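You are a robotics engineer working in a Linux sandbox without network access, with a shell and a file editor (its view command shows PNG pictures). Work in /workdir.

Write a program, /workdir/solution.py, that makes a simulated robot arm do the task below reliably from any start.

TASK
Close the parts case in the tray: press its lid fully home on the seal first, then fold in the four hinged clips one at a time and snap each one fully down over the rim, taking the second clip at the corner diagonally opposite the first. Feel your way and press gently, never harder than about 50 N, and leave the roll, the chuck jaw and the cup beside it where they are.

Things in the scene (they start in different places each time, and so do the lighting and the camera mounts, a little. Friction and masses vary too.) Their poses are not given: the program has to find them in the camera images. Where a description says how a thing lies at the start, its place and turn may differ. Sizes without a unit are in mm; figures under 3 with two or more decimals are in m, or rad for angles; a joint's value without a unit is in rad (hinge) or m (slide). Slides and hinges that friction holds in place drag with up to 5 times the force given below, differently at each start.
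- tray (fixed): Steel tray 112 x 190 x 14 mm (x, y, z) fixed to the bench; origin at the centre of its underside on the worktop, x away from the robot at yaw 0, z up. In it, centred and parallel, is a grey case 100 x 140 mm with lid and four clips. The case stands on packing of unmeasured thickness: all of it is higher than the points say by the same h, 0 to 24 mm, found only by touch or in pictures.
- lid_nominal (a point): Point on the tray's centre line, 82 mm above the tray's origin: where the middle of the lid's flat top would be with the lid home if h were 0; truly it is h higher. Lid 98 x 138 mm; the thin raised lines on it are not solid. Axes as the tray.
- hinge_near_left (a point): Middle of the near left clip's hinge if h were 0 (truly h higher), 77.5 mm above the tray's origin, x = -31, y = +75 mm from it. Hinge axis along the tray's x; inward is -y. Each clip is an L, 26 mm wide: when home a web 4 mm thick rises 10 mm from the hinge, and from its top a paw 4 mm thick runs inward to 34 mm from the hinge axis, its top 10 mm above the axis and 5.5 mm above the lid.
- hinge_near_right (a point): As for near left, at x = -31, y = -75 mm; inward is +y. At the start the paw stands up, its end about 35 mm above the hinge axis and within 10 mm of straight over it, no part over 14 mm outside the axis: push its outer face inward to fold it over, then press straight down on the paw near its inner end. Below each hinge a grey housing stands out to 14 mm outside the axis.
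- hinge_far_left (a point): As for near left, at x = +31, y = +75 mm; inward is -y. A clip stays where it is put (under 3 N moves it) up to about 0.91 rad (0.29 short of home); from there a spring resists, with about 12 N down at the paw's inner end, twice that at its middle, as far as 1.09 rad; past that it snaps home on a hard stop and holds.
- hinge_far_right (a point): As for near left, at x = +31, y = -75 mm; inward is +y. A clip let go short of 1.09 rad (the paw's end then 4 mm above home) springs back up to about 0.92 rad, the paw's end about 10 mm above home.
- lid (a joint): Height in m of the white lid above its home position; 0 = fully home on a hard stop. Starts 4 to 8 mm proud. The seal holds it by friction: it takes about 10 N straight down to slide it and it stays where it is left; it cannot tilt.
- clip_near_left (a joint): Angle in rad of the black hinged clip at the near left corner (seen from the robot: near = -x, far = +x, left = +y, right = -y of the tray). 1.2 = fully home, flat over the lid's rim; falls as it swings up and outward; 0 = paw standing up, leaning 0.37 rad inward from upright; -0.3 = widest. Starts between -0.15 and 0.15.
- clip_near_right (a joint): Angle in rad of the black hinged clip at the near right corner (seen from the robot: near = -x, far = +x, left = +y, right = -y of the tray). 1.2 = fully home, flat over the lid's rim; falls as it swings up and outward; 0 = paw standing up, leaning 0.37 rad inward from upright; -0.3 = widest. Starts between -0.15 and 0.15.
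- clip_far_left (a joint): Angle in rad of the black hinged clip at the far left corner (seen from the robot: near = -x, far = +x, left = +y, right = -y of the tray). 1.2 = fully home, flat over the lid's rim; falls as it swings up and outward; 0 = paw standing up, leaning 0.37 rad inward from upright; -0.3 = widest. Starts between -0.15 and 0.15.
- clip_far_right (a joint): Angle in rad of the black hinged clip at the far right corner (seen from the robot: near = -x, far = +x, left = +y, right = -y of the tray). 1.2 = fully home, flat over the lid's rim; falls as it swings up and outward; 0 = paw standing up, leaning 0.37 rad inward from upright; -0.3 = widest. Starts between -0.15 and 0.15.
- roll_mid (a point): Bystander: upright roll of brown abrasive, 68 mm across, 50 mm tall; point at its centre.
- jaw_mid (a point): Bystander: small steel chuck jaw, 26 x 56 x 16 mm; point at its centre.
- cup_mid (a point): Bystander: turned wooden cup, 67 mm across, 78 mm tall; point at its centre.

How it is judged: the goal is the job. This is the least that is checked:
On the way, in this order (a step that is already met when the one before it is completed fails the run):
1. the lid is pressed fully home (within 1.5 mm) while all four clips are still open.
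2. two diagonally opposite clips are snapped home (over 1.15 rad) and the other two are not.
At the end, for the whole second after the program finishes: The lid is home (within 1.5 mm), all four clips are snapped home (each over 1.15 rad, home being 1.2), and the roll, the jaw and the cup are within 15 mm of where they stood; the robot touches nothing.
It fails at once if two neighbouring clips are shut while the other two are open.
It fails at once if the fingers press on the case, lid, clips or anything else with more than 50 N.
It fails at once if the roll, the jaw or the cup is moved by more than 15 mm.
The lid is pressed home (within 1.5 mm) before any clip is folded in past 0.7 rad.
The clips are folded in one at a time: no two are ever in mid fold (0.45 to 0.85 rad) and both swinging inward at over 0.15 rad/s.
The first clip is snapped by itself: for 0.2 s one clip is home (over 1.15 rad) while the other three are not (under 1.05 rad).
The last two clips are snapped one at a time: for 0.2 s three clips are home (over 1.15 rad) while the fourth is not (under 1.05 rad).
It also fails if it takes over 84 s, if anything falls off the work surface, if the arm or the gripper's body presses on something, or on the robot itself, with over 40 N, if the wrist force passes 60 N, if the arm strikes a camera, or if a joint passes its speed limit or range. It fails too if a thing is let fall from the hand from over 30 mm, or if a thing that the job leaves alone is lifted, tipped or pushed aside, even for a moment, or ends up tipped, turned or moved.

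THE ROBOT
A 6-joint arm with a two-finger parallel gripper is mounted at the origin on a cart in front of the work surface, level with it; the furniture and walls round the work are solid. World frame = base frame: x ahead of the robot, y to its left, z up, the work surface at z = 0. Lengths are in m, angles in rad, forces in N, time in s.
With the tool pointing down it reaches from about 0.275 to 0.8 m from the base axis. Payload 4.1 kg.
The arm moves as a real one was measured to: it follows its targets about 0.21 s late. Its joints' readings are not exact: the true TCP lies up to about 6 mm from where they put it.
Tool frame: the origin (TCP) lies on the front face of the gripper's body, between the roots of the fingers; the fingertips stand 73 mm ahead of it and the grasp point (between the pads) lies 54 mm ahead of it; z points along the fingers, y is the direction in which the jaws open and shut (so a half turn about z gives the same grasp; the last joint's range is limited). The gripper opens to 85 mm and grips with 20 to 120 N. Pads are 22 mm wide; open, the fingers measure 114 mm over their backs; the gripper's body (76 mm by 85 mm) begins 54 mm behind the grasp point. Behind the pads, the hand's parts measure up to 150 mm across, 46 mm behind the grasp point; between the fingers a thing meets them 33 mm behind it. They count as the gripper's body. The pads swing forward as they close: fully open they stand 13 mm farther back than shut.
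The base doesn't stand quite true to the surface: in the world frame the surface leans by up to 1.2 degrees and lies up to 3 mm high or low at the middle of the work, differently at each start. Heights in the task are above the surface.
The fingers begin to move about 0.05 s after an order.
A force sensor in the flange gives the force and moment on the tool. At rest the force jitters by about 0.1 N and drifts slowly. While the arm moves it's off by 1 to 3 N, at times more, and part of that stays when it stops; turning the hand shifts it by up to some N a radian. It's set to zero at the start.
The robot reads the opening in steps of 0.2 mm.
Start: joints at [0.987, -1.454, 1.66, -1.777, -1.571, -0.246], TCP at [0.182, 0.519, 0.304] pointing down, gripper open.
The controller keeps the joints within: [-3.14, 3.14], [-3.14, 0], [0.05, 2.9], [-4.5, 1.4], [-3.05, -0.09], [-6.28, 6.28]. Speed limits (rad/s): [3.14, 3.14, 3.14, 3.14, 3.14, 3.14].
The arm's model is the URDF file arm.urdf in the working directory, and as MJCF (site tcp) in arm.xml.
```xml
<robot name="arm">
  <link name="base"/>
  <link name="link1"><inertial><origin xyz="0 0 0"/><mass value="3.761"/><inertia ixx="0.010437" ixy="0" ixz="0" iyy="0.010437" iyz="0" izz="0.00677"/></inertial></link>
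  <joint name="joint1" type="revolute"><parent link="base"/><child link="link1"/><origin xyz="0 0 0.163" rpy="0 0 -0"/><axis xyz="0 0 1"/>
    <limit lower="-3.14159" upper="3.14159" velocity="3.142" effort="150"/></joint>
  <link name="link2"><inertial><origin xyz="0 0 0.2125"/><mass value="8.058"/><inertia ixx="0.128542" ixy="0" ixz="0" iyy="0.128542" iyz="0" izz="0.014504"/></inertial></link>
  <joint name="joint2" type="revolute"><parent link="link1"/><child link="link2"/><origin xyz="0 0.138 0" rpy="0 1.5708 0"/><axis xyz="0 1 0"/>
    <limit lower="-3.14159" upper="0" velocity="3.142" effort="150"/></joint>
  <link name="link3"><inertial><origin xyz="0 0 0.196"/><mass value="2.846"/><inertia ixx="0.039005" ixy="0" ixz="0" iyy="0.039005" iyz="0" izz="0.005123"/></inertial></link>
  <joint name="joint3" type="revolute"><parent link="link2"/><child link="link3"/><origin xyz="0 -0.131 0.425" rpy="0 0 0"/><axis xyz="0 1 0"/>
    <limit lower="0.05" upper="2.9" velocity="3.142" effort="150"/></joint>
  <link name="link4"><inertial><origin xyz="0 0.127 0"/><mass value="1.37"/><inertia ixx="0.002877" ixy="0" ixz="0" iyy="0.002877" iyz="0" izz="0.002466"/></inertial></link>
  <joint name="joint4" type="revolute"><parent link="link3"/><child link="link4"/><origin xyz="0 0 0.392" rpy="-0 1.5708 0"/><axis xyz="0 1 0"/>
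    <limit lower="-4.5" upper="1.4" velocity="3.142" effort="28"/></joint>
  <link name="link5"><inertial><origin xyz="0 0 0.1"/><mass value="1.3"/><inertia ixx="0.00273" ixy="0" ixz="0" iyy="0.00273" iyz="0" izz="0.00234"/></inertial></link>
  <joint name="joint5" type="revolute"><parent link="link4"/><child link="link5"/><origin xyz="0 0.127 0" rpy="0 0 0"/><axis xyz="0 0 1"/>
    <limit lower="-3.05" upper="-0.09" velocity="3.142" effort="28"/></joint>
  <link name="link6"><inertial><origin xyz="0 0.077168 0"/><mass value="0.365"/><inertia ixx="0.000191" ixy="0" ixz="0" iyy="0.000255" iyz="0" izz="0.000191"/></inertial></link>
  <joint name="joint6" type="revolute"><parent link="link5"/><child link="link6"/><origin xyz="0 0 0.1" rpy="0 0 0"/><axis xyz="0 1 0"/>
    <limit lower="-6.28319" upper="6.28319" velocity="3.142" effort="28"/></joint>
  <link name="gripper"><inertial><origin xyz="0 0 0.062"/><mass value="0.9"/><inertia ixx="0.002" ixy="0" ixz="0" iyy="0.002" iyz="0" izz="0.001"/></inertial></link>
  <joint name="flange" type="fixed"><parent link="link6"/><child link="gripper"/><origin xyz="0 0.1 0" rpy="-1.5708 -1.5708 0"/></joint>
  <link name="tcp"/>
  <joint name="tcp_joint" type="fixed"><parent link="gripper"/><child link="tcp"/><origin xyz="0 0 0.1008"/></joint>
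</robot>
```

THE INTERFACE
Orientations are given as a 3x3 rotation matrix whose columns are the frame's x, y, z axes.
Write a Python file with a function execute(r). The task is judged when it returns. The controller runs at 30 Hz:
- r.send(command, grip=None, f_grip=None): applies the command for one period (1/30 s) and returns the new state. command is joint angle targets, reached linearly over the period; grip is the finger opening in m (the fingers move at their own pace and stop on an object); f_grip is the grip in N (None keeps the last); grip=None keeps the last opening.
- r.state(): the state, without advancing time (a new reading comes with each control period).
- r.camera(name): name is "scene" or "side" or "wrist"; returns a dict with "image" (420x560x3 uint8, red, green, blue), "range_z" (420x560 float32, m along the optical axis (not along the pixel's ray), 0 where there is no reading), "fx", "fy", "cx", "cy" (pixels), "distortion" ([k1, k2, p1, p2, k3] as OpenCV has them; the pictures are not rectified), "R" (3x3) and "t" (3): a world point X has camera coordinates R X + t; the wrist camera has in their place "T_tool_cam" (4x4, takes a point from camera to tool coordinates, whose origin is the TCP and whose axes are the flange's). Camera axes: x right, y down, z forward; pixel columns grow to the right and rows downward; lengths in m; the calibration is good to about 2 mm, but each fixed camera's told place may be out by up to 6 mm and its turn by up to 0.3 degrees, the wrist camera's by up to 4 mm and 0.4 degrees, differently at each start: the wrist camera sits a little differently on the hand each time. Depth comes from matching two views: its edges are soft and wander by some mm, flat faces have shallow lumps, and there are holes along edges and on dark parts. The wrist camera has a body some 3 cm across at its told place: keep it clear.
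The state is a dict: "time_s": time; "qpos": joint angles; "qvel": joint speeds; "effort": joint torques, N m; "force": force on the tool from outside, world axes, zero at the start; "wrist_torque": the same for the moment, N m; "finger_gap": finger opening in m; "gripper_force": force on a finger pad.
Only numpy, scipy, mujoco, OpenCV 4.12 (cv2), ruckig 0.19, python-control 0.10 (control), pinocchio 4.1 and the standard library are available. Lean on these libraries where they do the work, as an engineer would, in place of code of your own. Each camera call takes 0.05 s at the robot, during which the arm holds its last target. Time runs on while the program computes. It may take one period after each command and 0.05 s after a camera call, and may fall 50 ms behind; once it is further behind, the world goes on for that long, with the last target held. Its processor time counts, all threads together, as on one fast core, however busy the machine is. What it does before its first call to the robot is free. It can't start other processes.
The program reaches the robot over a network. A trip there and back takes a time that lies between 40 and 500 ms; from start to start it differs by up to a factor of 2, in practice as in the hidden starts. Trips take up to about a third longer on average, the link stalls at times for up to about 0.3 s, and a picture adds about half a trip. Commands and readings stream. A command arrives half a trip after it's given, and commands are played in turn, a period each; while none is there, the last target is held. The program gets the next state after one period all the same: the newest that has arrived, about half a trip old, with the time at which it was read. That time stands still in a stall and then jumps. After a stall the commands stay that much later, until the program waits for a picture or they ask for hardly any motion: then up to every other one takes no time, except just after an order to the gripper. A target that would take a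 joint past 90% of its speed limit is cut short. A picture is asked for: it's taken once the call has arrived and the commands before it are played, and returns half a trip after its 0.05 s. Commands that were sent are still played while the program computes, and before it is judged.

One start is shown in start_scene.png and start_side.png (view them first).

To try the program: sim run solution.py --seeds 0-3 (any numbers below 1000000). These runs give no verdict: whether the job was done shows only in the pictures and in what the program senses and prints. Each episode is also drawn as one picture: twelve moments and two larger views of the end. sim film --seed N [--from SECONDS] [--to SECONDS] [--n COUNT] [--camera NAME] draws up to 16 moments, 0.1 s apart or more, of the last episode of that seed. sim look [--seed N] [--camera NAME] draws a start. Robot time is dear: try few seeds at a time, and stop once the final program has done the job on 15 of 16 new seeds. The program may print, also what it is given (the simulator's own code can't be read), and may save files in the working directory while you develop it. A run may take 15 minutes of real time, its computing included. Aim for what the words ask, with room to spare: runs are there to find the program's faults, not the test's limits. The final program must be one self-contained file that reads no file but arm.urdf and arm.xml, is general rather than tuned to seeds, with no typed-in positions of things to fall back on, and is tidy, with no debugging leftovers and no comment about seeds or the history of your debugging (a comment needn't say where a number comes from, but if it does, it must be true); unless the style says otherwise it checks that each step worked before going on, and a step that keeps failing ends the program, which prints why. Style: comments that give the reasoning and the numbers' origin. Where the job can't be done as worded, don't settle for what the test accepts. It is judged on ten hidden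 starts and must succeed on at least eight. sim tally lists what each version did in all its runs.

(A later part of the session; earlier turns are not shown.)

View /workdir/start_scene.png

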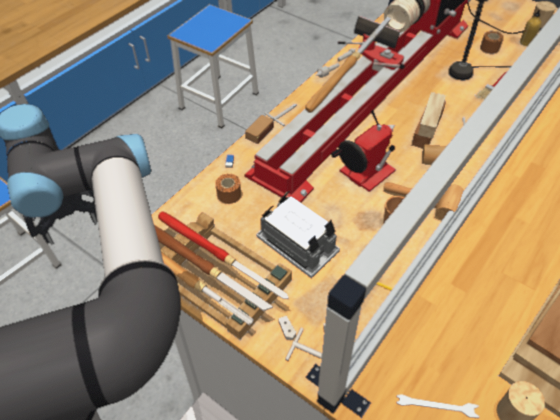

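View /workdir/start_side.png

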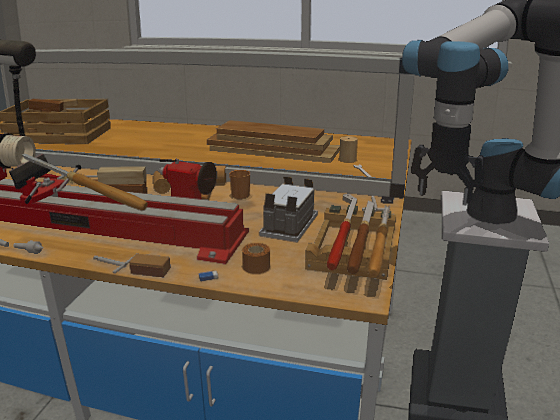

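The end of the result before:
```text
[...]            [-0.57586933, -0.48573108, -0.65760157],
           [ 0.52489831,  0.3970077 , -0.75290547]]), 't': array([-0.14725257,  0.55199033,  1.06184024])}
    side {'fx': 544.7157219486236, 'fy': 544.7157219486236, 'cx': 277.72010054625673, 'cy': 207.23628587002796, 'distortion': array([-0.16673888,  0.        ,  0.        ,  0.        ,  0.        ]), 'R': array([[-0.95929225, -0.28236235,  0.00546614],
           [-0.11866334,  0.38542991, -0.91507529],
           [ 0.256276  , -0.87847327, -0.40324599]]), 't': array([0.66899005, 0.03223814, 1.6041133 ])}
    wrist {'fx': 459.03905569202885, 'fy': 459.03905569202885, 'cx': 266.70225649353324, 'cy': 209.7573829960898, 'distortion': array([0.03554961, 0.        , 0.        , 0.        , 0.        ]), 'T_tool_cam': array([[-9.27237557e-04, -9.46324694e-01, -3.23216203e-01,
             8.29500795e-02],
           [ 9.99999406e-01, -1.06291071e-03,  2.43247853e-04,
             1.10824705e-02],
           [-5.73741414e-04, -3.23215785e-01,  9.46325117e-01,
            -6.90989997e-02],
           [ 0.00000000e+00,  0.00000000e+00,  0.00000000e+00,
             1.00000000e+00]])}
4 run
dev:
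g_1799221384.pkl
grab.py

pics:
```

```bash
cd /workdir; ls -la pics dev; cat > dev/v.py <<'E'
import pickle,glob,cv2,numpy as np
def cloud(c,T=None):
    h,w=c['range_z'].shape
    K=np.array([[c['fx'],0,c['cx']],[0,c['fy'],c['cy']],[0,0,1]])
    uv=np.stack(np.meshgrid(np.arange(w),np.arange(h)),-1).reshape(-1,1,2).astype(np.float32)
    n=cv2.undistortPoints(uv,K,c['distortion']).reshape(h,w,2)
    P=np.dstack([n,np.ones((h,w))])*c['range_z'][...,None]
    if T is None: return (P-c['t'])@c['R']
    return P@T[:3,:3].T+T[:3,3]
if __name__=='__main__':
  d=pickle.load(open(glob.glob('dev/g_*')[0],'rb'))
  rows=[];tops=[]
  for n in('scene','side'):
    c=d[n];P=cloud(c);ok=c['range_z']>0
    z=cv2.applyColorMap(np.clip((P[...,2]+.02)/.2*255,0,255).astype(np.uint8),cv2.COLORMAP_JET);z[~ok]=0
    rows.append(np.hstack([c['image'][...,::-1],z]))
    top=np.zeros((560,560,3),np.uint8);Q=P[ok];C=c['image'][ok][:,::-1];o=np.argsort(Q[:,2]);Q=Q[o];C=C[o]
    for q,cc in zip(Q,C):
        if q[2]>-.05: cv2.circle(top,(int(280-q[1]*500),int(560-q[0]*500)),1,cc.tolist(),-1)
    tops.append(top)
    print(n,-c['R'].T@c['t'])
  cv2.imwrite('dev/a.png',np.vstack(rows+[np.hstack(tops)]))
E
python dev/v.py; for s in 1 2 3 4; do sim look --seed $s; done
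```

View /workdir/dev/a.png

```text
dev:
total 4840
drwxr-xr-x 2 agent agent    4096 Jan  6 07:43 .
drwxr-xr-x 4 agent agent    4096 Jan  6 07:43 ..
-rw-r--r-- 1 agent agent 4940607 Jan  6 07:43 g_1799221384.pkl
-rw-r--r-- 1 agent agent     324 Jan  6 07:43 grab.py

pics:
total 8
drwxr-xr-x 2 agent agent 4096 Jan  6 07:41 .
drwxr-xr-x 4 agent agent 4096 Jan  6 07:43 ..
scene [-0.14718852 -0.2681127   1.16633292]
side [0.23448672 1.58564272 0.67269579]
picture: /workdir/pics/look_1.png
picture: /workdir/pics/look_2.png
picture: /workdir/pics/look_3.png
picture: /workdir/pics/look_4.png
```

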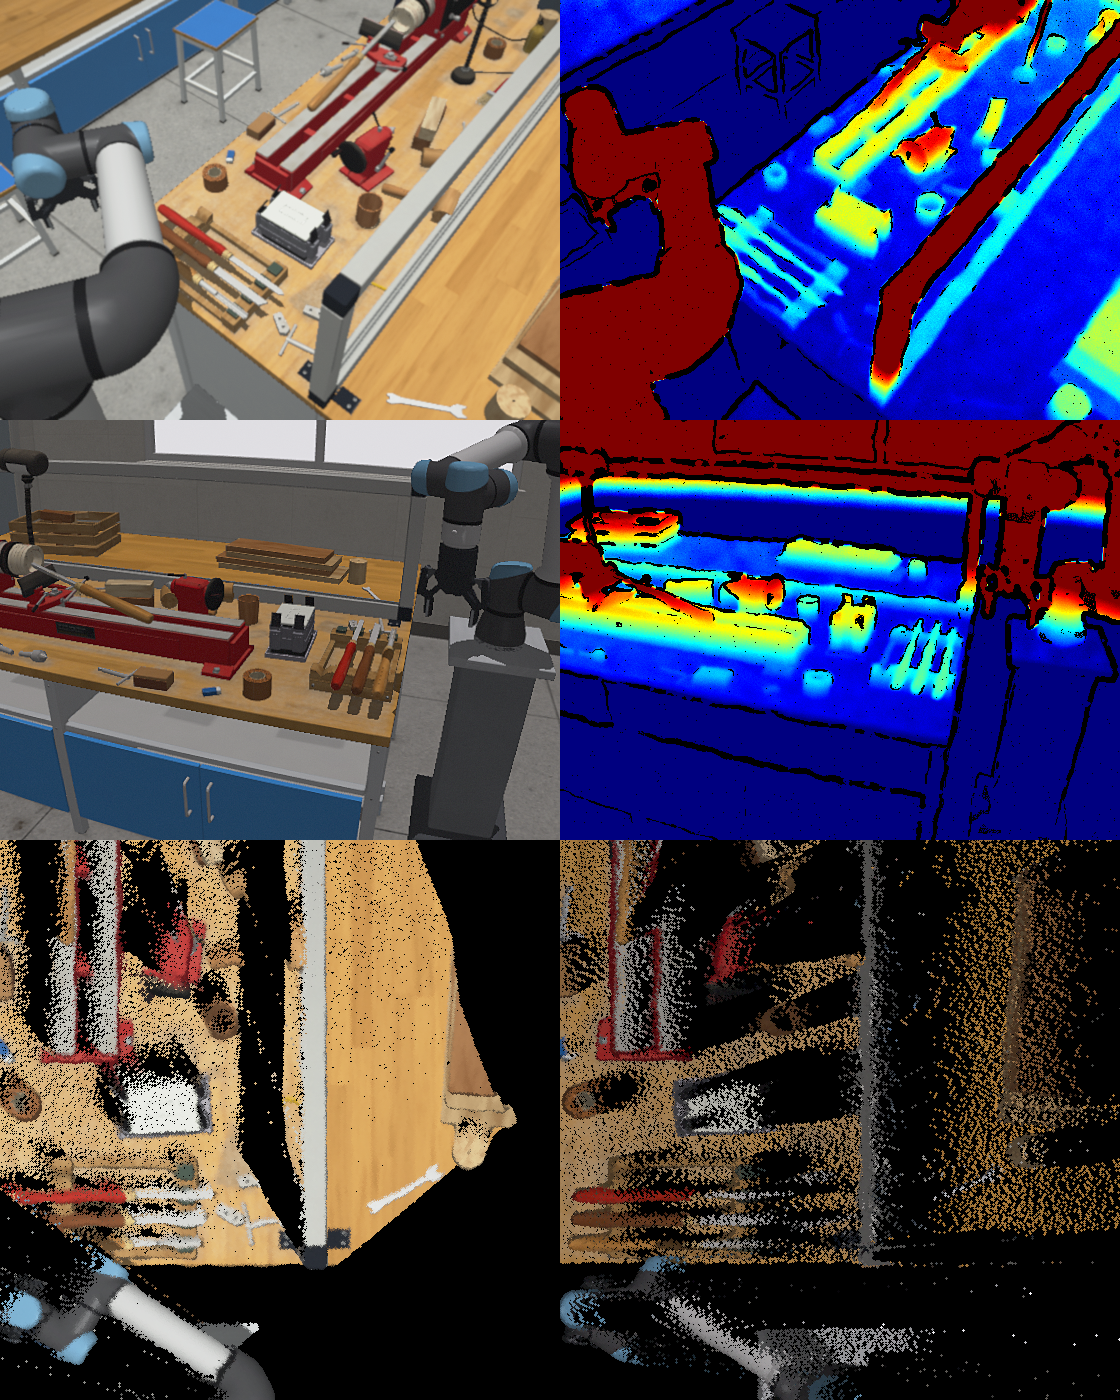

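```bash
cd /workdir; for s in 5 6 7 8 9; do sim look --seed $s; done; python -c "
import cv2,numpy as np
I=[cv2.imread('pics/look_%d.png'%s) for s in range(1,10)];print(I[0].shape)
cv2.imwrite('dev/a.png',np.vstack([np.hstack(I[i:i+3]) for i in (0,3,6)]))"
python - <<'E'
import sys;sys.path.insert(0,'dev')
from v import *
d=pickle.load(open(glob.glob('dev/g_*')[0],'rb'))
P=cloud(d['scene'])[d['scene']['range_z']>0]
m=(P[:,0]>.3)&(P[:,0]<.9)&(P[:,2]>.2)&(P[:,1]<.1);print(np.percentile(P[m],[1,50,99],axis=0))
E
```

View /workdir/dev/a.png

```text
picture: /workdir/pics/look_5.png
picture: /workdir/pics/look_6.png
picture: /workdir/pics/look_7.png
picture: /workdir/pics/look_8.png
picture: /workdir/pics/look_9.png
(420, 560, 3)
[[ 0.30315311 -0.09093298  0.27997615]
 [ 0.53178928 -0.07460164  0.43462706]
 [ 0.89008019 -0.04234661  0.44701524]]
```

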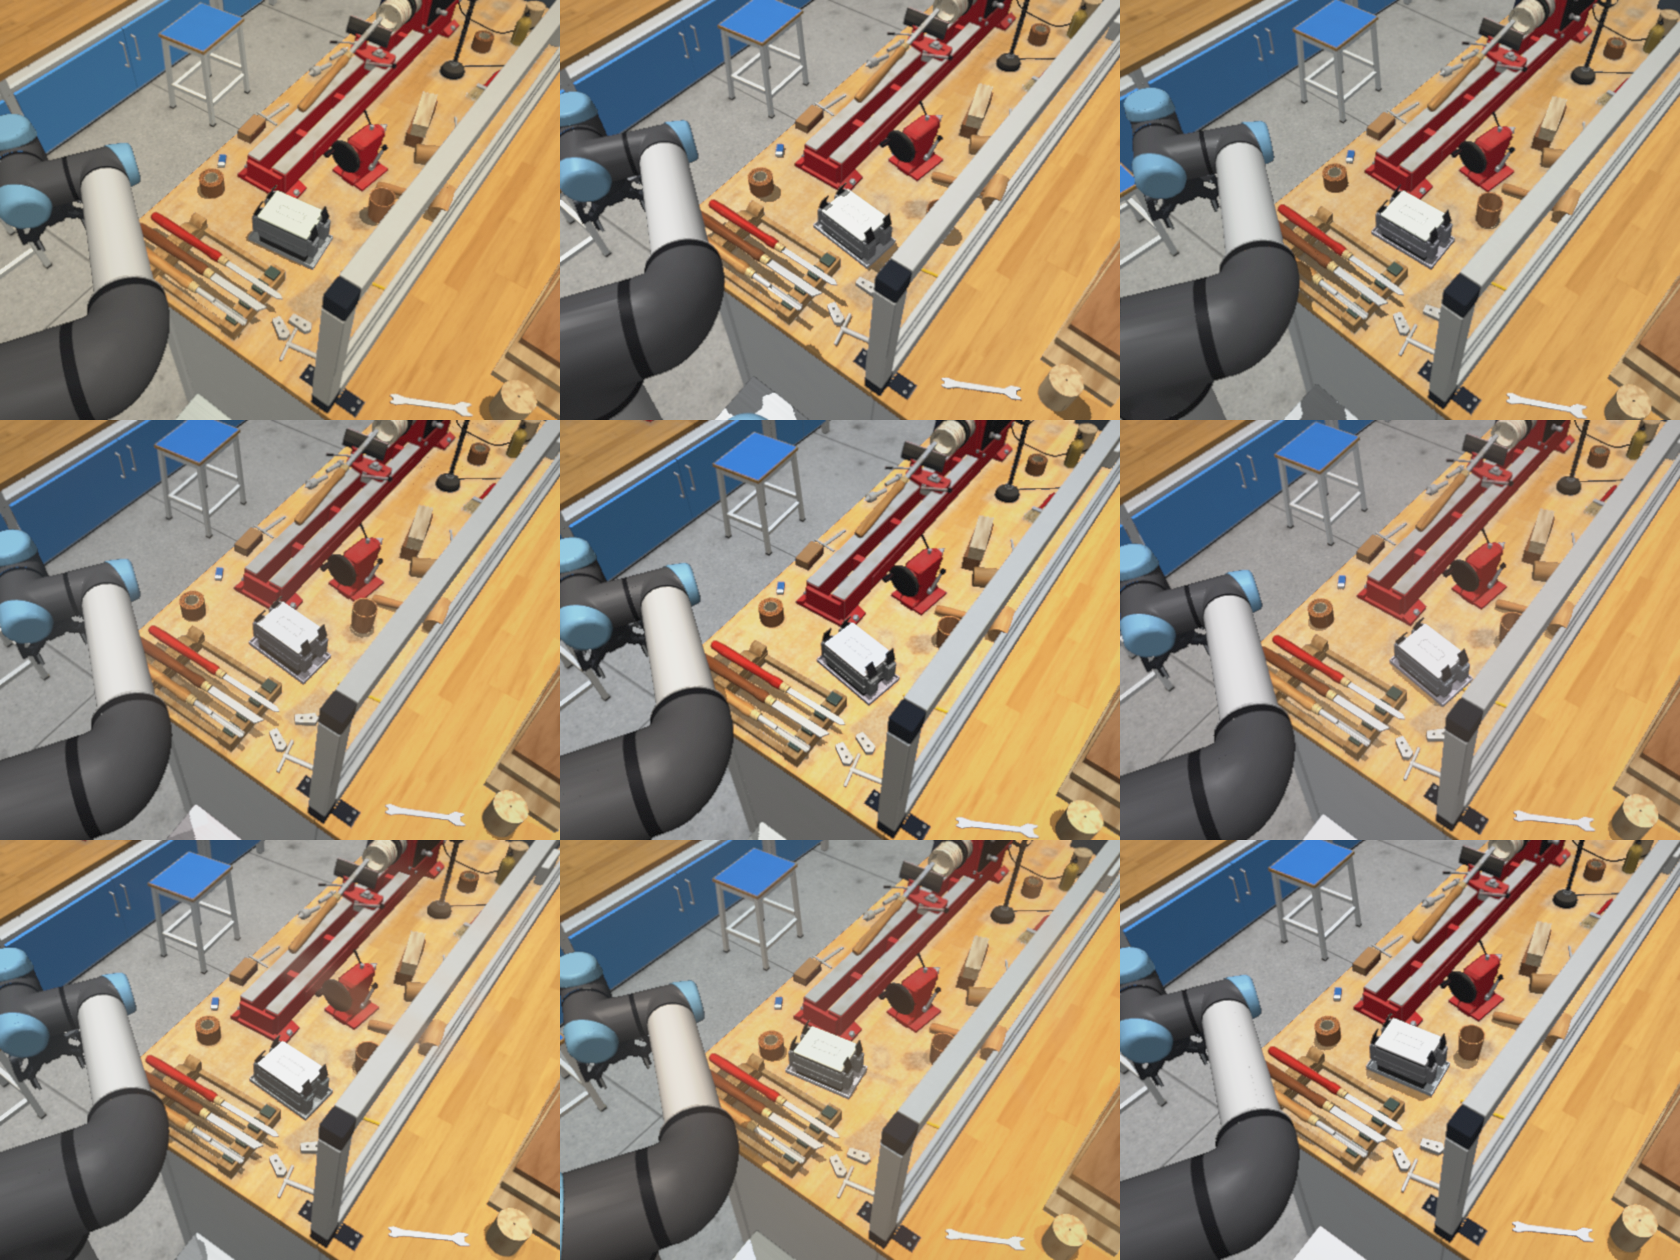

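```bash
cd /workdir; cat > dev/k.py <<'E'
import sys;sys.path.insert(0,'dev')
from v import *
import mujoco
from scipy.spatial.transform import Rotation as Rot
from scipy.spatial import cKDTree
m=mujoco.MjModel.from_xml_path('arm.xml');d=mujoco.MjData(m)
def fk(q):
    d.qpos[:]=q;mujoco.mj_kinematics(m,d);mujoco.mj_comPos(m,d);return d.site_xpos[0].copy(),d.site_xmat[0].reshape(3,3).copy()
def ik(p,R,q):
    q=q.copy();J=np.zeros((6,6))
    for i in range(50):
        a,B=fk(q);e=np.r_[p-a,Rot.from_matrix(R@B.T).as_rotvec()]
        mujoco.mj_jacSite(m,d,J[:3],J[3:],0);s=np.linalg.solve(J,e);q+=s/max(1,abs(s).max()/.3)
    return q
q0=np.array([0.987,-1.454,1.66,-1.777,-1.571,-0.246]);print(fk(q0))
g=pickle.load(open(glob.glob('dev/g_*')[0],'rb'))
P=np.vstack([cloud(g[n])[g[n]['range_z']>0] for n in g if n!='wrist'])
P=P[(P[:,0]>.24)&(P[:,0]<1)&(P[:,2]>.2)&(P[:,2]<.6)&(P[:,1]<.1)&(P[:,1]>-.2)]
print(np.percentile(P,[1,10,50,90,99],axis=0))
T=cKDTree(P)
for y in(.07,.1,.14):
  for x in (.5,.62):
   for t in(0,.15,.26,.35):
    R=Rot.from_rotvec([-t,0,0]).as_matrix()@np.array([[0,1,0],[1,0,0],[0,0,-1.]])
    q=ik(np.array([x,y,.13])-.073*R[:,2],R,q0);fk(q)
    b=d.body('link4');A=b.xmat.reshape(3,3)
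    w=np.array([b.xpos+A@[0,s,0] for s in np.linspace(-.02,.12,8)])
    f=np.linspace(d.body('link3').xpos,b.xpos,20)
    print(x,y,t,q.round(2),b.xpos.round(3),(T.query(w)[0].min()-.04).round(3),(T.query(f)[0].min()-.04).round(3))
E
python dev/k.py
```

```text
(array([0.18216862, 0.51879218, 0.30414047]), array([[ 3.31405295e-01,  9.43488448e-01,  2.81620126e-04],
       [ 9.43488479e-01, -3.31405321e-01,  5.03293246e-05],
       [ 1.40815545e-04,  2.49025940e-04, -9.99999959e-01]]))
[[ 0.26452677 -0.09198012  0.21282527]
 [ 0.26834195 -0.0884535   0.31061052]
 [ 0.47761028 -0.06884849  0.43113012]
 [ 0.85850549 -0.05030288  0.44144861]
 [ 0.98379968 -0.04156156  0.44686771]]
0.5 0.07 0 [-0.13 -1.48  1.96 -2.05 -1.57 -1.7 ] [ 0.384 -0.043  0.404] -0.036 -0.034
0.5 0.07 0.15 [-0.05 -1.46  1.95 -2.07 -1.72 -1.62] [ 0.394 -0.011  0.4  ] -0.027 -0.023
0.5 0.07 0.26 [ 0.01 -1.43  1.94 -2.07 -1.83 -1.56] [0.402 0.012 0.395] -0.004 -0.03
0.5 0.07 0.35 [ 0.06 -1.41  1.93 -2.06 -1.92 -1.51] [0.408 0.031 0.389] 0.014 -0.021
0.62 0.07 0 [-0.1  -1.21  1.62 -1.98 -1.57 -1.67] [ 0.507 -0.046  0.404] -0.035 -0.035
0.62 0.07 0.15 [-0.04 -1.19  1.61 -1.99 -1.72 -1.61] [ 0.515 -0.012  0.4  ] -0.027 -0.01
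0.62 0.07 0.26 [ 0.01 -1.18  1.6  -1.99 -1.83 -1.56] [0.521 0.012 0.395] -0.007 0.01
0.62 0.07 0.35 [ 0.05 -1.16  1.59 -1.98 -1.92 -1.52] [0.526 0.032 0.389] 0.009 0.011
0.5 0.1 0 [-0.07 -1.47  1.95 -2.05 -1.57 -1.64] [ 0.392 -0.02   0.404] -0.031 -0.021
0.5 0.1 0.15 [ 0.01 -1.44  1.93 -2.06 -1.72 -1.56] [0.402 0.013 0.401] -0.004 -0.027
0.5 0.1 0.26 [ 0.07 -1.41  1.91 -2.05 -1.83 -1.5 ] [0.409 0.037 0.397] 0.02 -0.018
0.5 0.1 0.35 [ 0.12 -1.39  1.9  -2.03 -1.92 -1.45] [0.416 0.056 0.391] 0.034 -0.022
0.62 0.1 0 [-0.06 -1.2   1.61 -1.98 -1.57 -1.63] [ 0.513 -0.021  0.404] -0.032 -0.017
0.62 0.1 0.15 [ 0.01 -1.18  1.59 -1.98 -1.72 -1.56] [0.521 0.013 0.401] -0.004 0.013
0.62 0.1 0.26 [ 0.06 -1.16  1.57 -1.97 -1.83 -1.51] [0.528 0.038 0.396] 0.016 0.014
0.62 0.1 0.35 [ 0.1  -1.14  1.56 -1.95 -1.92 -1.47] [0.533 0.058 0.391] 0.034 0.013
0.5 0.14 0 [ 0.01 -1.44  1.92 -2.05 -1.57 -1.56] [0.402 0.012 0.404] -0.005 -0.025
0.5 0.14 0.15 [ 0.09 -1.41  1.89 -2.04 -1.72 -1.48] [0.412 0.045 0.402] 0.028 -0.014
0.5 0.14 0.26 [ 0.15 -1.38  1.87 -2.01 -1.83 -1.42] [0.42  0.07  0.399] 0.048 -0.019
0.5 0.14 0.35 [ 0.19 -1.36  1.85 -1.99 -1.91 -1.37] [0.426 0.09  0.394] 0.065 -0.013
0.62 0.14 0 [ 0.01 -1.18  1.58 -1.97 -1.57 -1.56] [0.521 0.012 0.404] -0.005 0.014
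0.62 0.14 0.15 [ 0.07 -1.16  1.55 -1.95 -1.72 -1.5 ] [0.53  0.047 0.402] 0.027 0.019
0.62 0.14 0.26 [ 0.12 -1.14  1.53 -1.93 -1.83 -1.45] [0.536 0.072 0.398] 0.05 0.015
0.62 0.14 0.35 [ 0.16 -1.11  1.51 -1.91 -1.92 -1.4 ] [0.541 0.093 0.393] 0.068 0.013
```

```bash
cd /workdir; cat > dev/base.py <<'E'
import cv2, mujoco, numpy as np
from ruckig import InputParameter, Ruckig, Trajectory
from scipy.spatial.transform import Rotation
DT=1/30; TIP=0.073
class Arm:
    def __init__(s,r):
        s.r=r; s.m=mujoco.MjModel.from_xml_path('arm.xml'); s.d=mujoco.MjData(s.m)
        s.state=r.state(); s.q=np.array(s.state['qpos']); s.grip=None
    def fk(s,q):
        s.d.qpos[:]=q; mujoco.mj_kinematics(s.m,s.d)
        return s.d.site_xpos[0].copy(), s.d.site_xmat[0].reshape(3,3).copy()
    def ik(s,p,R):
        q=s.q.copy(); J=np.zeros((6,6)); p=p-TIP*R[:,2]
        for i in range(50):
            a,B=s.fk(q); e=np.r_[p-a,Rotation.from_matrix(R@B.T).as_rotvec()]
            if abs(e).max()<1e-6: return q
            mujoco.mj_comPos(s.m,s.d); mujoco.mj_jacSite(s.m,s.d,J[:3],J[3:],0)
            st=np.linalg.solve(J,e); q+=st/max(1,abs(st).max()/.3)
    def send(s,q):
        s.q=q; s.state=s.r.send(q,s.grip,20.)
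    def hold(s,t):
        for i in range(round(t/DT)): s.send(s.q)
    def move(s,p,R,v=1.):
        i=InputParameter(6); i.current_position=s.q; i.target_position=s.ik(p,R)
        i.max_velocity=[v]*6; i.max_acceleration=[2.*v]*6; i.max_jerk=[10.]*6
        t=Trajectory(6); Ruckig(6).calculate(i,t)
        for x in np.arange(DT,t.duration+DT,DT): s.send(np.array(t.at_time(min(x,t.duration))[0]))
def cloud(c,T=None):
    h,w=c['range_z'].shape
    K=np.array([[c['fx'],0,c['cx']],[0,c['fy'],c['cy']],[0,0,1]])
    uv=np.stack(np.meshgrid(np.arange(w),np.arange(h)),-1).reshape(-1,1,2).astype(np.float32)
    n=cv2.undistortPoints(uv,K,c['distortion']).reshape(h,w,2)
    P=np.dstack([n,np.ones((h,w))])*c['range_z'][...,None]
    if T is None: return (P-c['t'])@c['R']
    return P@T[:3,:3].T+T[:3,3]
def rough(c,T=None):
    P=cloud(c,T); hsv=cv2.cvtColor(c['image'],cv2.COLOR_RGB2HSV)
    m=(c['range_z']>0)&(P[...,2]>.06)&(P[...,2]<.14)&(hsv[...,1]<50)&(hsv[...,2]>150)&(np.hypot(P[...,0],P[...,1])<.8)&(P[...,0]>.3)
    n,L,st,_=cv2.connectedComponentsWithStats(cv2.morphologyEx(m.astype(np.uint8),cv2.MORPH_OPEN,np.ones((3,3))))
    k=1+np.argmax(st[1:,4]); Q=P[L==k]
    (x,y),(a,b),an=cv2.minAreaRect(Q[:,:2].astype(np.float32)*1000)
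    print('rough',x,y,a,b,an,np.median(Q[:,2]))
    return np.array([x/1000,y/1000,np.median(Q[:,2])]), np.radians((an+45)%90-45)
E
cat > dev/log.py <<'E'

import pickle, uuid, zlib
class Log:
    def __init__(s,r): s.r=r; s.S=[]; s.C=[]
    def state(s): return s.r.state()
    def send(s,q,grip=None,f_grip=None):
        st=s.r.send(q,grip,f_grip); s.S.append((np.array(q),st)); return st
    def camera(s,n):
        c=s.r.camera(n); s.C.append((n,c,s.r.state(),len(s.S))); return c
_execute=execute
def execute(r):
    L=Log(r)
    try: _execute(L)
    finally:
        name='dev/L_%08x.pkl'%zlib.crc32(L.C[0][1]['image'].tobytes())
        print('log',name); pickle.dump((L.S,L.C),open('/workdir/'+name,'wb'))
E
cat > dev/e1b.py <<'E'
def execute(r):
    a=Arm(r); c,yaw=rough(r.camera('scene'))
    R=Rotation.from_rotvec([0,0,yaw]).as_matrix()@np.array([[0,1,0],[1,0,0],[0,0,-1.]])
    a.move(c+[0,0,.12],R); a.hold(.7); w=r.camera('wrist')
    p,B=a.fk(r.state()['qpos']); T=np.eye(4); T[:3,:3]=B; T[:3,3]=p
    c2,y2=rough(w,T@w['T_tool_cam'])
    a.grip=0.; a.move(c+[0,0,.08],R); a.hold(1.); r.camera('wrist')
    z=max(c[2],c2[2])+.012
    a.move(np.r_[c[:2],z],R); a.hold(.7); f0=a.state['force'][2]
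    while a.state['force'][2]-f0<30 and z>c[2]-.025:
        z-=(.003 if a.state['force'][2]-f0<3 else .0015)*DT; a.send(a.ik(np.r_[c[:2],z],R))
    a.hold(1.5)
    for i in range(60):
        z+=.0015*DT; a.send(a.ik(np.r_[c[:2],z],R))
    a.move(c+[0,0,.08],R); a.hold(.7); r.camera('wrist')
E
cat dev/base.py dev/e1b.py dev/log.py > dev/e1.py; sim run dev/e1.py --seeds 6
```

```text
seed 6: ran (22.61 s)
  peaks (forces smoothed over 0.04 s; joint_speed as a share of its limit): {'wrist_N': 39.36, 'joint_speed': 0.3}
  printed:
    rough 602.2861328125 179.66485595703125 152.5120086669922 118.44793701171875 81.35173034667969 0.10035578566825562
    rough 589.2567138671875 123.41841125488281 109.7603988647461 73.23827362060547 9.694855690002441 0.10250390070724763
    log dev/L_adde9895.pkl
seed 6 drawn, picture: /workdir/pics/film_5_6.png
1 run
```

```bash
cd /workdir; python -c "import matplotlib; print(matplotlib.__version__)"; cat > dev/p1.py <<'E'
import sys;sys.path.insert(0,'dev')
from base import *
import pickle
S,C=pickle.load(open(sys.argv[1],'rb'))
class R:
    def state(s): return S[0][1]
a=Arm(R())
rows=[]
for n,c,st,k in C[1:]:
    p,B=a.fk(st['qpos']); T=np.eye(4); T[:3,:3]=B; T[:3,3]=p
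    P=cloud(c,T@c['T_tool_cam']);z=cv2.applyColorMap(np.clip((P[...,2]-.06)/.08*255,0,255).astype(np.uint8),cv2.COLORMAP_JET);z[c['range_z']==0]=0
    rows.append(np.hstack([c['image'][...,::-1],z]))
cv2.imwrite('dev/a.png',np.vstack(rows))
for i,(q,s) in enumerate(S):
    if i>170 and i%5==0: print(i,round(s['time_s'],2),((a.fk(q)[0][2]-TIP)*1e3).round(2),((a.fk(s['qpos'])[0]-[0,0,TIP])*1e3).round(2),s['force'].round(1),s['finger_gap'],round(s['gripper_force'],1))
E
python dev/p1.py dev/L_adde9895.pkl
```

View /workdir/dev/a.png

View /workdir/pics/film_5_6.png

```text
3.11.2
175 6.38 114.0 [602.29 179.66 114.51] [-1.   0.6  0.3] 0.0 0.0
180 6.55 113.5 [602.29 179.66 114.32] [-1.2  0.3  0.2] 0.0 0.0
185 6.72 113.0 [602.29 179.66 113.89] [-1.   0.5  0.1] 0.0 0.0
190 6.88 112.5 [602.29 179.67 113.43] [-0.8  0.5  0.1] 0.0 0.0
195 7.06 112.0 [602.29 179.66 112.9 ] [-1.   0.6  0.3] 0.0 0.0
200 7.22 111.5 [602.29 179.67 112.38] [-1.2  0.4  0.2] 0.0 0.0
205 7.38 111.0 [602.29 179.66 111.91] [-0.9  0.3  0.5] 0.0 0.0
210 7.56 110.5 [602.29 179.67 111.4 ] [-1.1 -0.   0.1] 0.0 0.0
215 7.72 110.0 [602.29 179.66 110.91] [-0.8  0.3  0.9] 0.0 0.0
220 7.88 109.5 [602.28 179.67 110.41] [-0.9  0.5  0.7] 0.0 0.0
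225 8.04 109.0 [602.28 179.67 109.95] [-0.9  0.3  0.6] 0.0 0.0
230 8.22 108.5 [602.29 179.66 109.41] [-1.2  0.3  0.7] 0.0 0.0
235 8.38 108.0 [602.28 179.67 108.93] [-1.1  0.4  0.4] 0.0 0.0
240 8.55 107.5 [602.29 179.67 108.42] [-1.2  0.3  0.5] 0.0 0.0
245 8.72 107.0 [602.29 179.67 107.89] [-1.   0.5  0.5] 0.0 0.0
250 8.88 106.5 [602.28 179.67 107.41] [-1.4  0.5  0.5] 0.0 0.0
255 9.05 106.0 [602.29 179.66 106.91] [-1.   0.5  0.6] 0.0 0.0
260 9.22 105.5 [602.28 179.68 106.39] [-1.1  0.2  0.3] 0.0 0.0
265 9.39 105.0 [602.28 179.67 105.89] [-0.8 -0.2  0.1] 0.0 0.0
270 9.55 104.5 [602.28 179.67 105.4 ] [-1.1  0.   0.3] 0.0 0.0
275 9.71 104.0 [602.29 179.66 104.94] [-1.   0.2  0.2] 0.0 0.0
280 9.88 103.5 [602.28 179.66 104.4 ] [-0.8 -0.   0.3] 0.0 0.0
285 10.05 103.0 [602.29 179.66 103.95] [-0.8  0.4  0.4] 0.0 0.0
290 10.22 102.5 [602.28 179.67 103.45] [-1.2  0.2  0.6] 0.0 0.0
295 10.39 102.0 [602.28 179.66 102.95] [-1.4  0.2  0.1] 0.0 0.0
300 10.48 101.5 [602.29 179.67 102.69] [-1.1  0.6  0.5] 0.0 0.0
305 10.72 101.0 [602.28 179.67 102.03] [-1.4  0.1  0.7] 0.0 0.0
310 10.89 100.5 [602.29 179.67 101.66] [-1.4  0.4  0.7] 0.0 0.0
315 11.05 100.0 [602.29 179.67 101.19] [-1.8  0.2  0.7] 0.0 0.0
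320 11.2 99.6 [602.31 179.68 100.99] [-3.5 -0.4  5.5] 0.0 2.5
325 11.38 99.35 [602.34 179.67 100.87] [-6.8 -0.8 11.4] 0.0 5.3
330 11.55 99.1 [602.33 179.69 100.46] [-6.7 -0.8 11.5] 0.0 5.4
335 11.72 98.85 [602.32 179.68 100.1 ] [-6.5 -0.7 11.4] 0.0 5.3
340 11.88 98.6 [602.33 179.7   99.82] [-6.8 -0.8 11.4] 0.0 5.3
345 12.05 98.35 [602.33 179.7   99.57] [-6.8 -0.7 11.2] 0.0 5.3
350 12.22 98.1 [602.32 179.69  99.31] [-6.8 -0.9 11.2] 0.0 5.3
355 12.39 97.85 [602.32 179.7   99.07] [-7.  -1.  11.3] 0.0 5.3
360 12.56 97.6 [602.32 179.69  98.86] [-6.8 -1.  11.4] 0.0 5.3
365 12.72 97.35 [602.32 179.69  98.59] [-6.8 -0.8 11.3] 0.0 5.3
370 12.89 97.1 [602.32 179.69  98.32] [-6.7 -0.9 11.2] 0.0 5.3
375 13.06 96.85 [602.31 179.68  98.04] [-6.6 -1.  10.8] 0.0 5.3
380 13.22 96.6 [602.33 179.68  97.83] [-6.4 -0.7 11.1] 0.0 5.3
385 13.38 96.35 [602.31 179.69  97.56] [-6.6 -1.  10.9] 0.0 5.3
390 13.55 96.1 [602.31 179.69  97.32] [-6.8 -1.1 10.8] 0.0 5.3
395 13.72 95.85 [602.32 179.69  97.06] [-6.6 -1.4 10.9] 0.0 5.3
400 13.88 95.6 [602.32 179.69  96.81] [-6.5 -1.3 11.1] 0.0 5.3
405 14.03 95.35 [602.31 179.7   96.58] [-6.7 -1.2 11. ] 0.0 5.3
410 14.22 95.1 [602.31 179.7   96.31] [-6.7 -0.9 11.2] 0.0 5.3
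415 14.38 94.85 [602.31 179.7   96.06] [-6.7 -0.9 11. ] 0.0 5.3
420 14.55 94.6 [602.3  179.69  95.79] [-6.8 -1.  11.1] 0.0 5.3
425 14.59 94.35 [602.31 179.69  95.73] [-6.5 -0.7 11.2] 0.0 5.3
430 14.88 94.1 [602.31 179.7   95.37] [-6.5 -1.  11.2] 0.0 5.3
435 15.05 93.85 [602.31 179.71  95.21] [-7.2 -1.2 12.5] 0.0 6.0
440 15.22 93.6 [602.33 179.7   95.14] [-9.3 -1.5 16.9] 0.0 8.1
445 15.38 93.35 [602.34 179.7   95.08] [-11.2  -1.5  20. ] 0.0 9.7
450 15.55 93.1 [602.35 179.72  95.04] [-12.7  -2.1  22.8] 0.0 11.2
455 15.72 92.85 [602.36 179.72  94.98] [-14.3  -1.8  26. ] 0.0 12.6
460 15.88 92.6 [602.37 179.71  94.94] [-15.5  -2.4  28.9] 0.0 14.1
465 16.05 92.45 [602.39 179.72  94.91] [-17.3  -2.8  31.8] 0.0 15.5
470 16.21 92.45 [602.39 179.73  94.86] [-18.5  -2.9  34.3] 0.0 16.7
475 16.38 92.45 [602.39 179.73  94.85] [-19.1  -3.1  35.1] 0.0 17.1
480 16.55 92.45 [602.39 179.73  94.84] [-19.   -3.2  35.3] 0.0 17.2
485 16.72 92.45 [602.39 179.72  94.83] [-19.1  -3.3  35.3] 0.0 17.2
490 16.88 92.45 [602.39 179.73  94.84] [-19.2  -3.4  35.2] 0.0 17.2
495 17.05 92.45 [602.39 179.72  94.85] [-19.2  -3.   35.3] 0.0 17.2
500 17.23 92.45 [602.4  179.72  94.85] [-19.3  -3.2  35.3] 0.0 17.2
505 17.39 92.45 [602.38 179.73  94.84] [-19.2  -3.   35.2] 0.0 17.2
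510 17.55 92.55 [602.39 179.73  94.84] [-19.1  -3.1  35.1] 0.0 17.2
515 17.73 92.8 [602.39 179.72  94.84] [-18.8  -3.1  34.5] 0.0 16.9
520 17.88 93.05 [602.38 179.72  94.89] [-17.6  -2.9  32.4] 0.0 15.8
525 18.05 93.3 [602.37 179.72  94.93] [-16.1  -2.5  29.4] 0.0 14.4
530 18.22 93.55 [602.36 179.71  94.97] [-14.9  -2.2  26.6] 0.0 13.0
535 18.38 93.8 [602.35 179.71  95.02] [-13.4  -2.1  23.6] 0.0 11.5
540 18.56 94.05 [602.34 179.71  95.06] [-11.3  -1.6  20.4] 0.0 9.9
545 18.73 94.3 [602.33 179.69  95.11] [-10.   -1.6  17.5] 0.0 8.5
550 18.88 94.55 [602.32 179.7   95.15] [-8.4 -1.2 14.6] 0.0 7.0
555 19.04 94.8 [602.32 179.7   95.2 ] [-7.1 -0.9 11.8] 0.0 5.6
560 19.2 95.05 [602.31 179.7   95.24] [-5.5 -0.6  9. ] 0.0 4.3
565 19.39 95.3 [602.29 179.69  95.29] [-3.9 -0.4  5.7] 0.0 2.6
570 19.55 95.93 [602.29 179.68  95.33] [-2.3  0.1  2.9] 0.0 1.3
575 19.72 110.93 [602.29 179.69  95.45] [-0.7  0.2  0.7] 0.0 0.0
580 19.89 133.14 [603.27 179.72 100.93] [-1.4  0.4 -0.5] 0.0 0.0
585 20.05 155.0 [604.97 179.86 116.71] [-0.3  1.7  0.2] 0.0 0.0
590 20.15 176.46 [604.62 179.83 128.85] [-0.6  1.2  0.8] 0.0 0.0
595 20.38 180.36 [602.51 179.69 156.15] [-0.8  0.7  0.2] 0.0 0.0
600 20.56 180.36 [602.02 179.64 166.8 ] [-0.9 -0.3  1.6] 0.0 0.0
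605 20.73 180.36 [602.27 179.68 176.54] [-1.3  0.5  0.4] 0.0 0.0
610 20.88 180.36 [602.29 179.67 179.44] [-1.1  0.2  0.1] 0.0 0.0
615 21.06 180.36 [602.3  179.66 180.18] [-1.4  0.1 -0.3] 0.0 0.0
```

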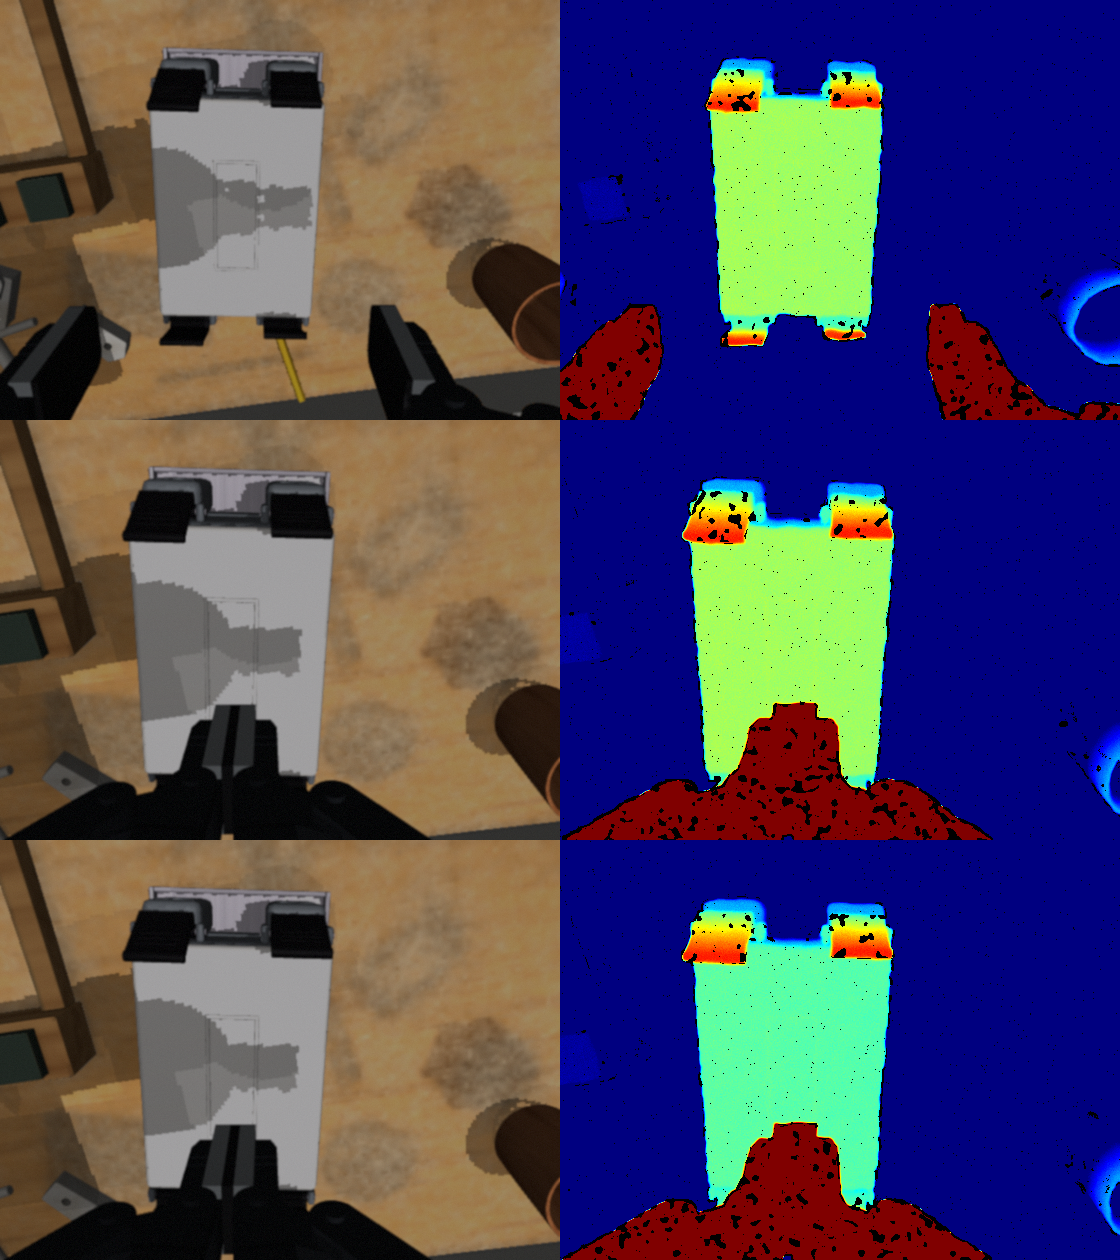

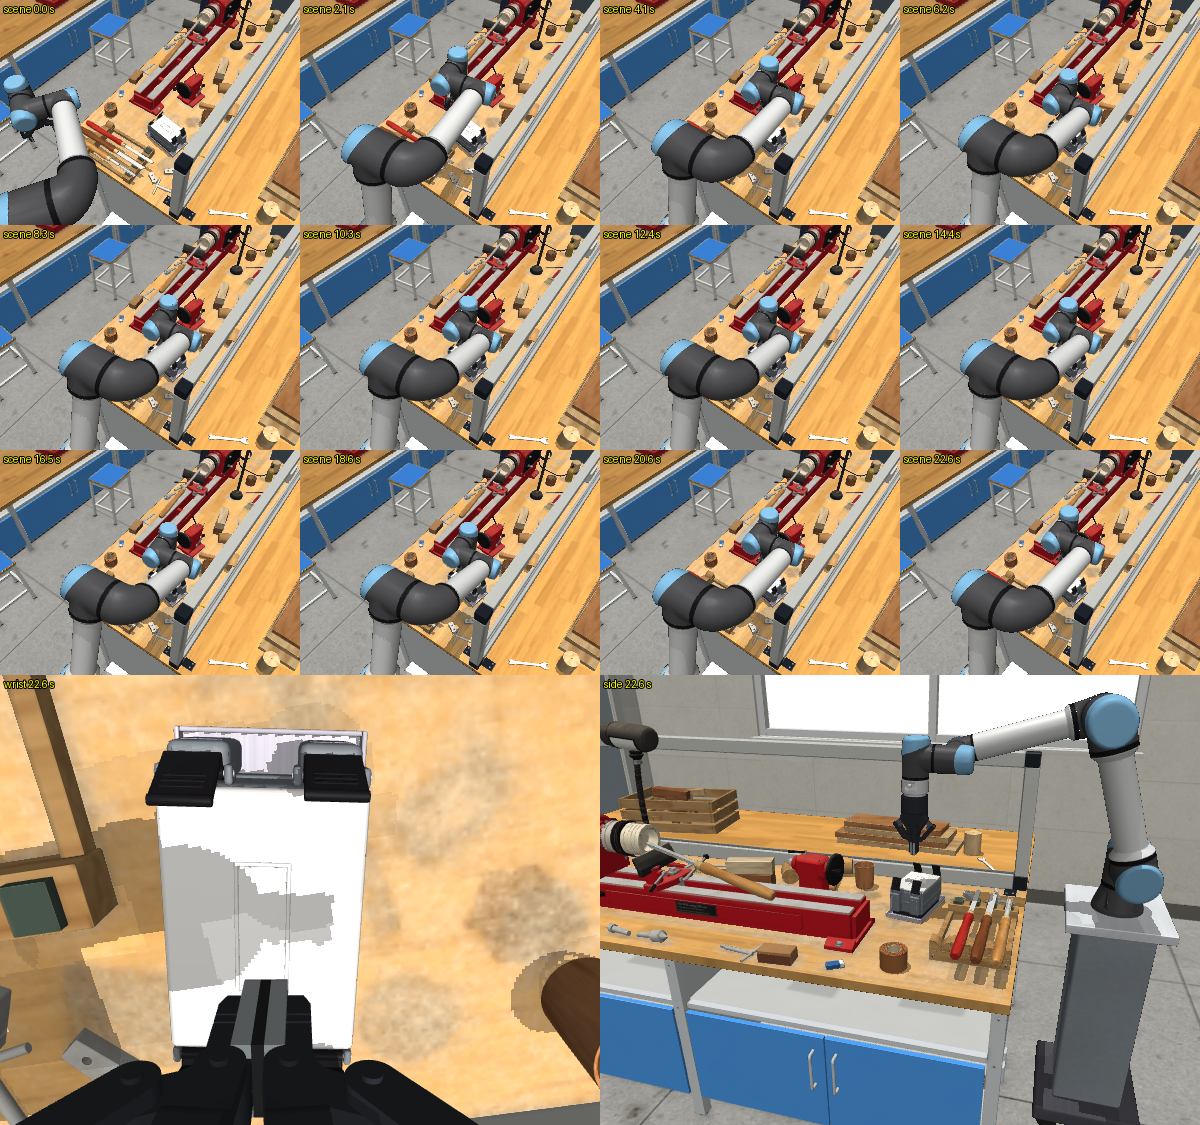

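```bash
cd /workdir; cat > dev/p2.py <<'E'
import sys;sys.path.insert(0,'dev')
from base import *
import pickle
np.set_printoptions(precision=4,suppress=True,linewidth=150)
S,C=pickle.load(open(sys.argv[1],'rb'))
class R:
    def state(s): return S[0][1]
a=Arm(R())
av=lambda k,i,j:np.mean([s[k] for q,s in S[i:j]],0)
dq=S[500][0]-av('qpos',490,505); F=av('force',490,505)-av('force',280,300);M=av('wrist_torque',490,505)-av('wrist_torque',280,300)
p,B=a.fk(S[500][0]);J=np.zeros((6,6));mujoco.mj_comPos(a.m,a.d);mujoco.mj_jac(a.m,a.d,J[:3],J[3:],p+TIP*B[:,2],a.m.body('gripper').id)
print(F,M,dq*1e3,J[:3].T@F,-J[:3].T@F/dq, av('effort',490,505)-av('effort',280,300), (av('effort',490,505)-av('effort',280,300))/dq)
print('free',(S[168][0]-S[168][1]['qpos'])*1e3,(S[-1][0]-S[-1][1]['qpos'])*1e3)
print(np.diff([s['time_s'] for q,s in S]).round(2)[280:440])
# fingertip in tool frame
for n,c,st,k in C[2:3]:
    P=cloud(c,c['T_tool_cam']);ok=(c['range_z']>0)&(P[...,2]<.085)&(P[...,2]>0.0)
    Q=P[ok]*1e3
    import matplotlib.pyplot as plt
    f,ax=plt.subplots(1,3,figsize=(18,7));ax[0].scatter(Q[:,1],Q[:,2],c=Q[:,0],s=2,vmin=0,vmax=25,cmap='jet');m=abs(Q[:,1])<5;ax[1].scatter(Q[m,0],Q[m,2],s=2);ax[0].grid();ax[1].grid()
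    ax[2].imshow((c['image'][260:380,180:300]/255.)**.5);plt.savefig('dev/a.png')
E
python dev/p2.py dev/L_adde9895.pkl
```

View /workdir/dev/a.png

```text
[-18.0992  -3.4568  34.84  ] [-0.8789  5.1213  0.0011] [-0.219   3.312   1.1287 -1.4249  0.3973  0.0107] [  1.1698 -20.1024  -7.0672   1.5286  -0.5722   0.    ] [5341.4801 6069.5065 6261.0893 1072.7859 1440.348    -0.3654] [-1.3407 19.6689  6.9606 -1.7186  0.4746  0.0068] [6121.9308 5938.6034 6166.628  1206.163  1194.6197  636.9777]
free [ 0.0018  0.0641  0.1207 -0.1849 -0.0075  0.0019] [ 0.0018 -0.1186 -0.1765  0.223  -0.0075  0.0019]
[0.04 0.02 0.03 0.03 0.03 0.03 0.04 0.03 0.04 0.03 0.03 0.03 0.03 0.03 0.04 0.03 0.03 0.03 0.   0.   0.   0.12 0.06 0.02 0.03 0.03 0.05 0.02 0.04
 0.04 0.03 0.03 0.04 0.03 0.03 0.04 0.03 0.02 0.06 0.01 0.05 0.03 0.03 0.02 0.04 0.03 0.03 0.03 0.03 0.03 0.04 0.03 0.04 0.02 0.03 0.03 0.03 0.03
 0.03 0.04 0.03 0.03 0.03 0.03 0.04 0.02 0.05 0.03 0.03 0.03 0.01 0.   0.   0.   0.17 0.03 0.03 0.02 0.06 0.03 0.03 0.03 0.03 0.02 0.03 0.03 0.03
 0.04 0.04 0.03 0.03 0.02 0.03 0.03 0.04 0.02 0.04 0.03 0.04 0.02 0.04 0.03 0.03 0.03 0.03 0.04 0.02 0.03 0.04 0.03 0.04 0.03 0.03 0.04 0.02 0.03
 0.02 0.05 0.03 0.03 0.03 0.04 0.03 0.03 0.01 0.05 0.03 0.03 0.03 0.04 0.03 0.03 0.04 0.03 0.03 0.04 0.03 0.03 0.03 0.03 0.03 0.01 0.   0.   0.
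 0.   0.   0.   0.26 0.03 0.05 0.03 0.03 0.03 0.03 0.04 0.03 0.03 0.03 0.03]
```

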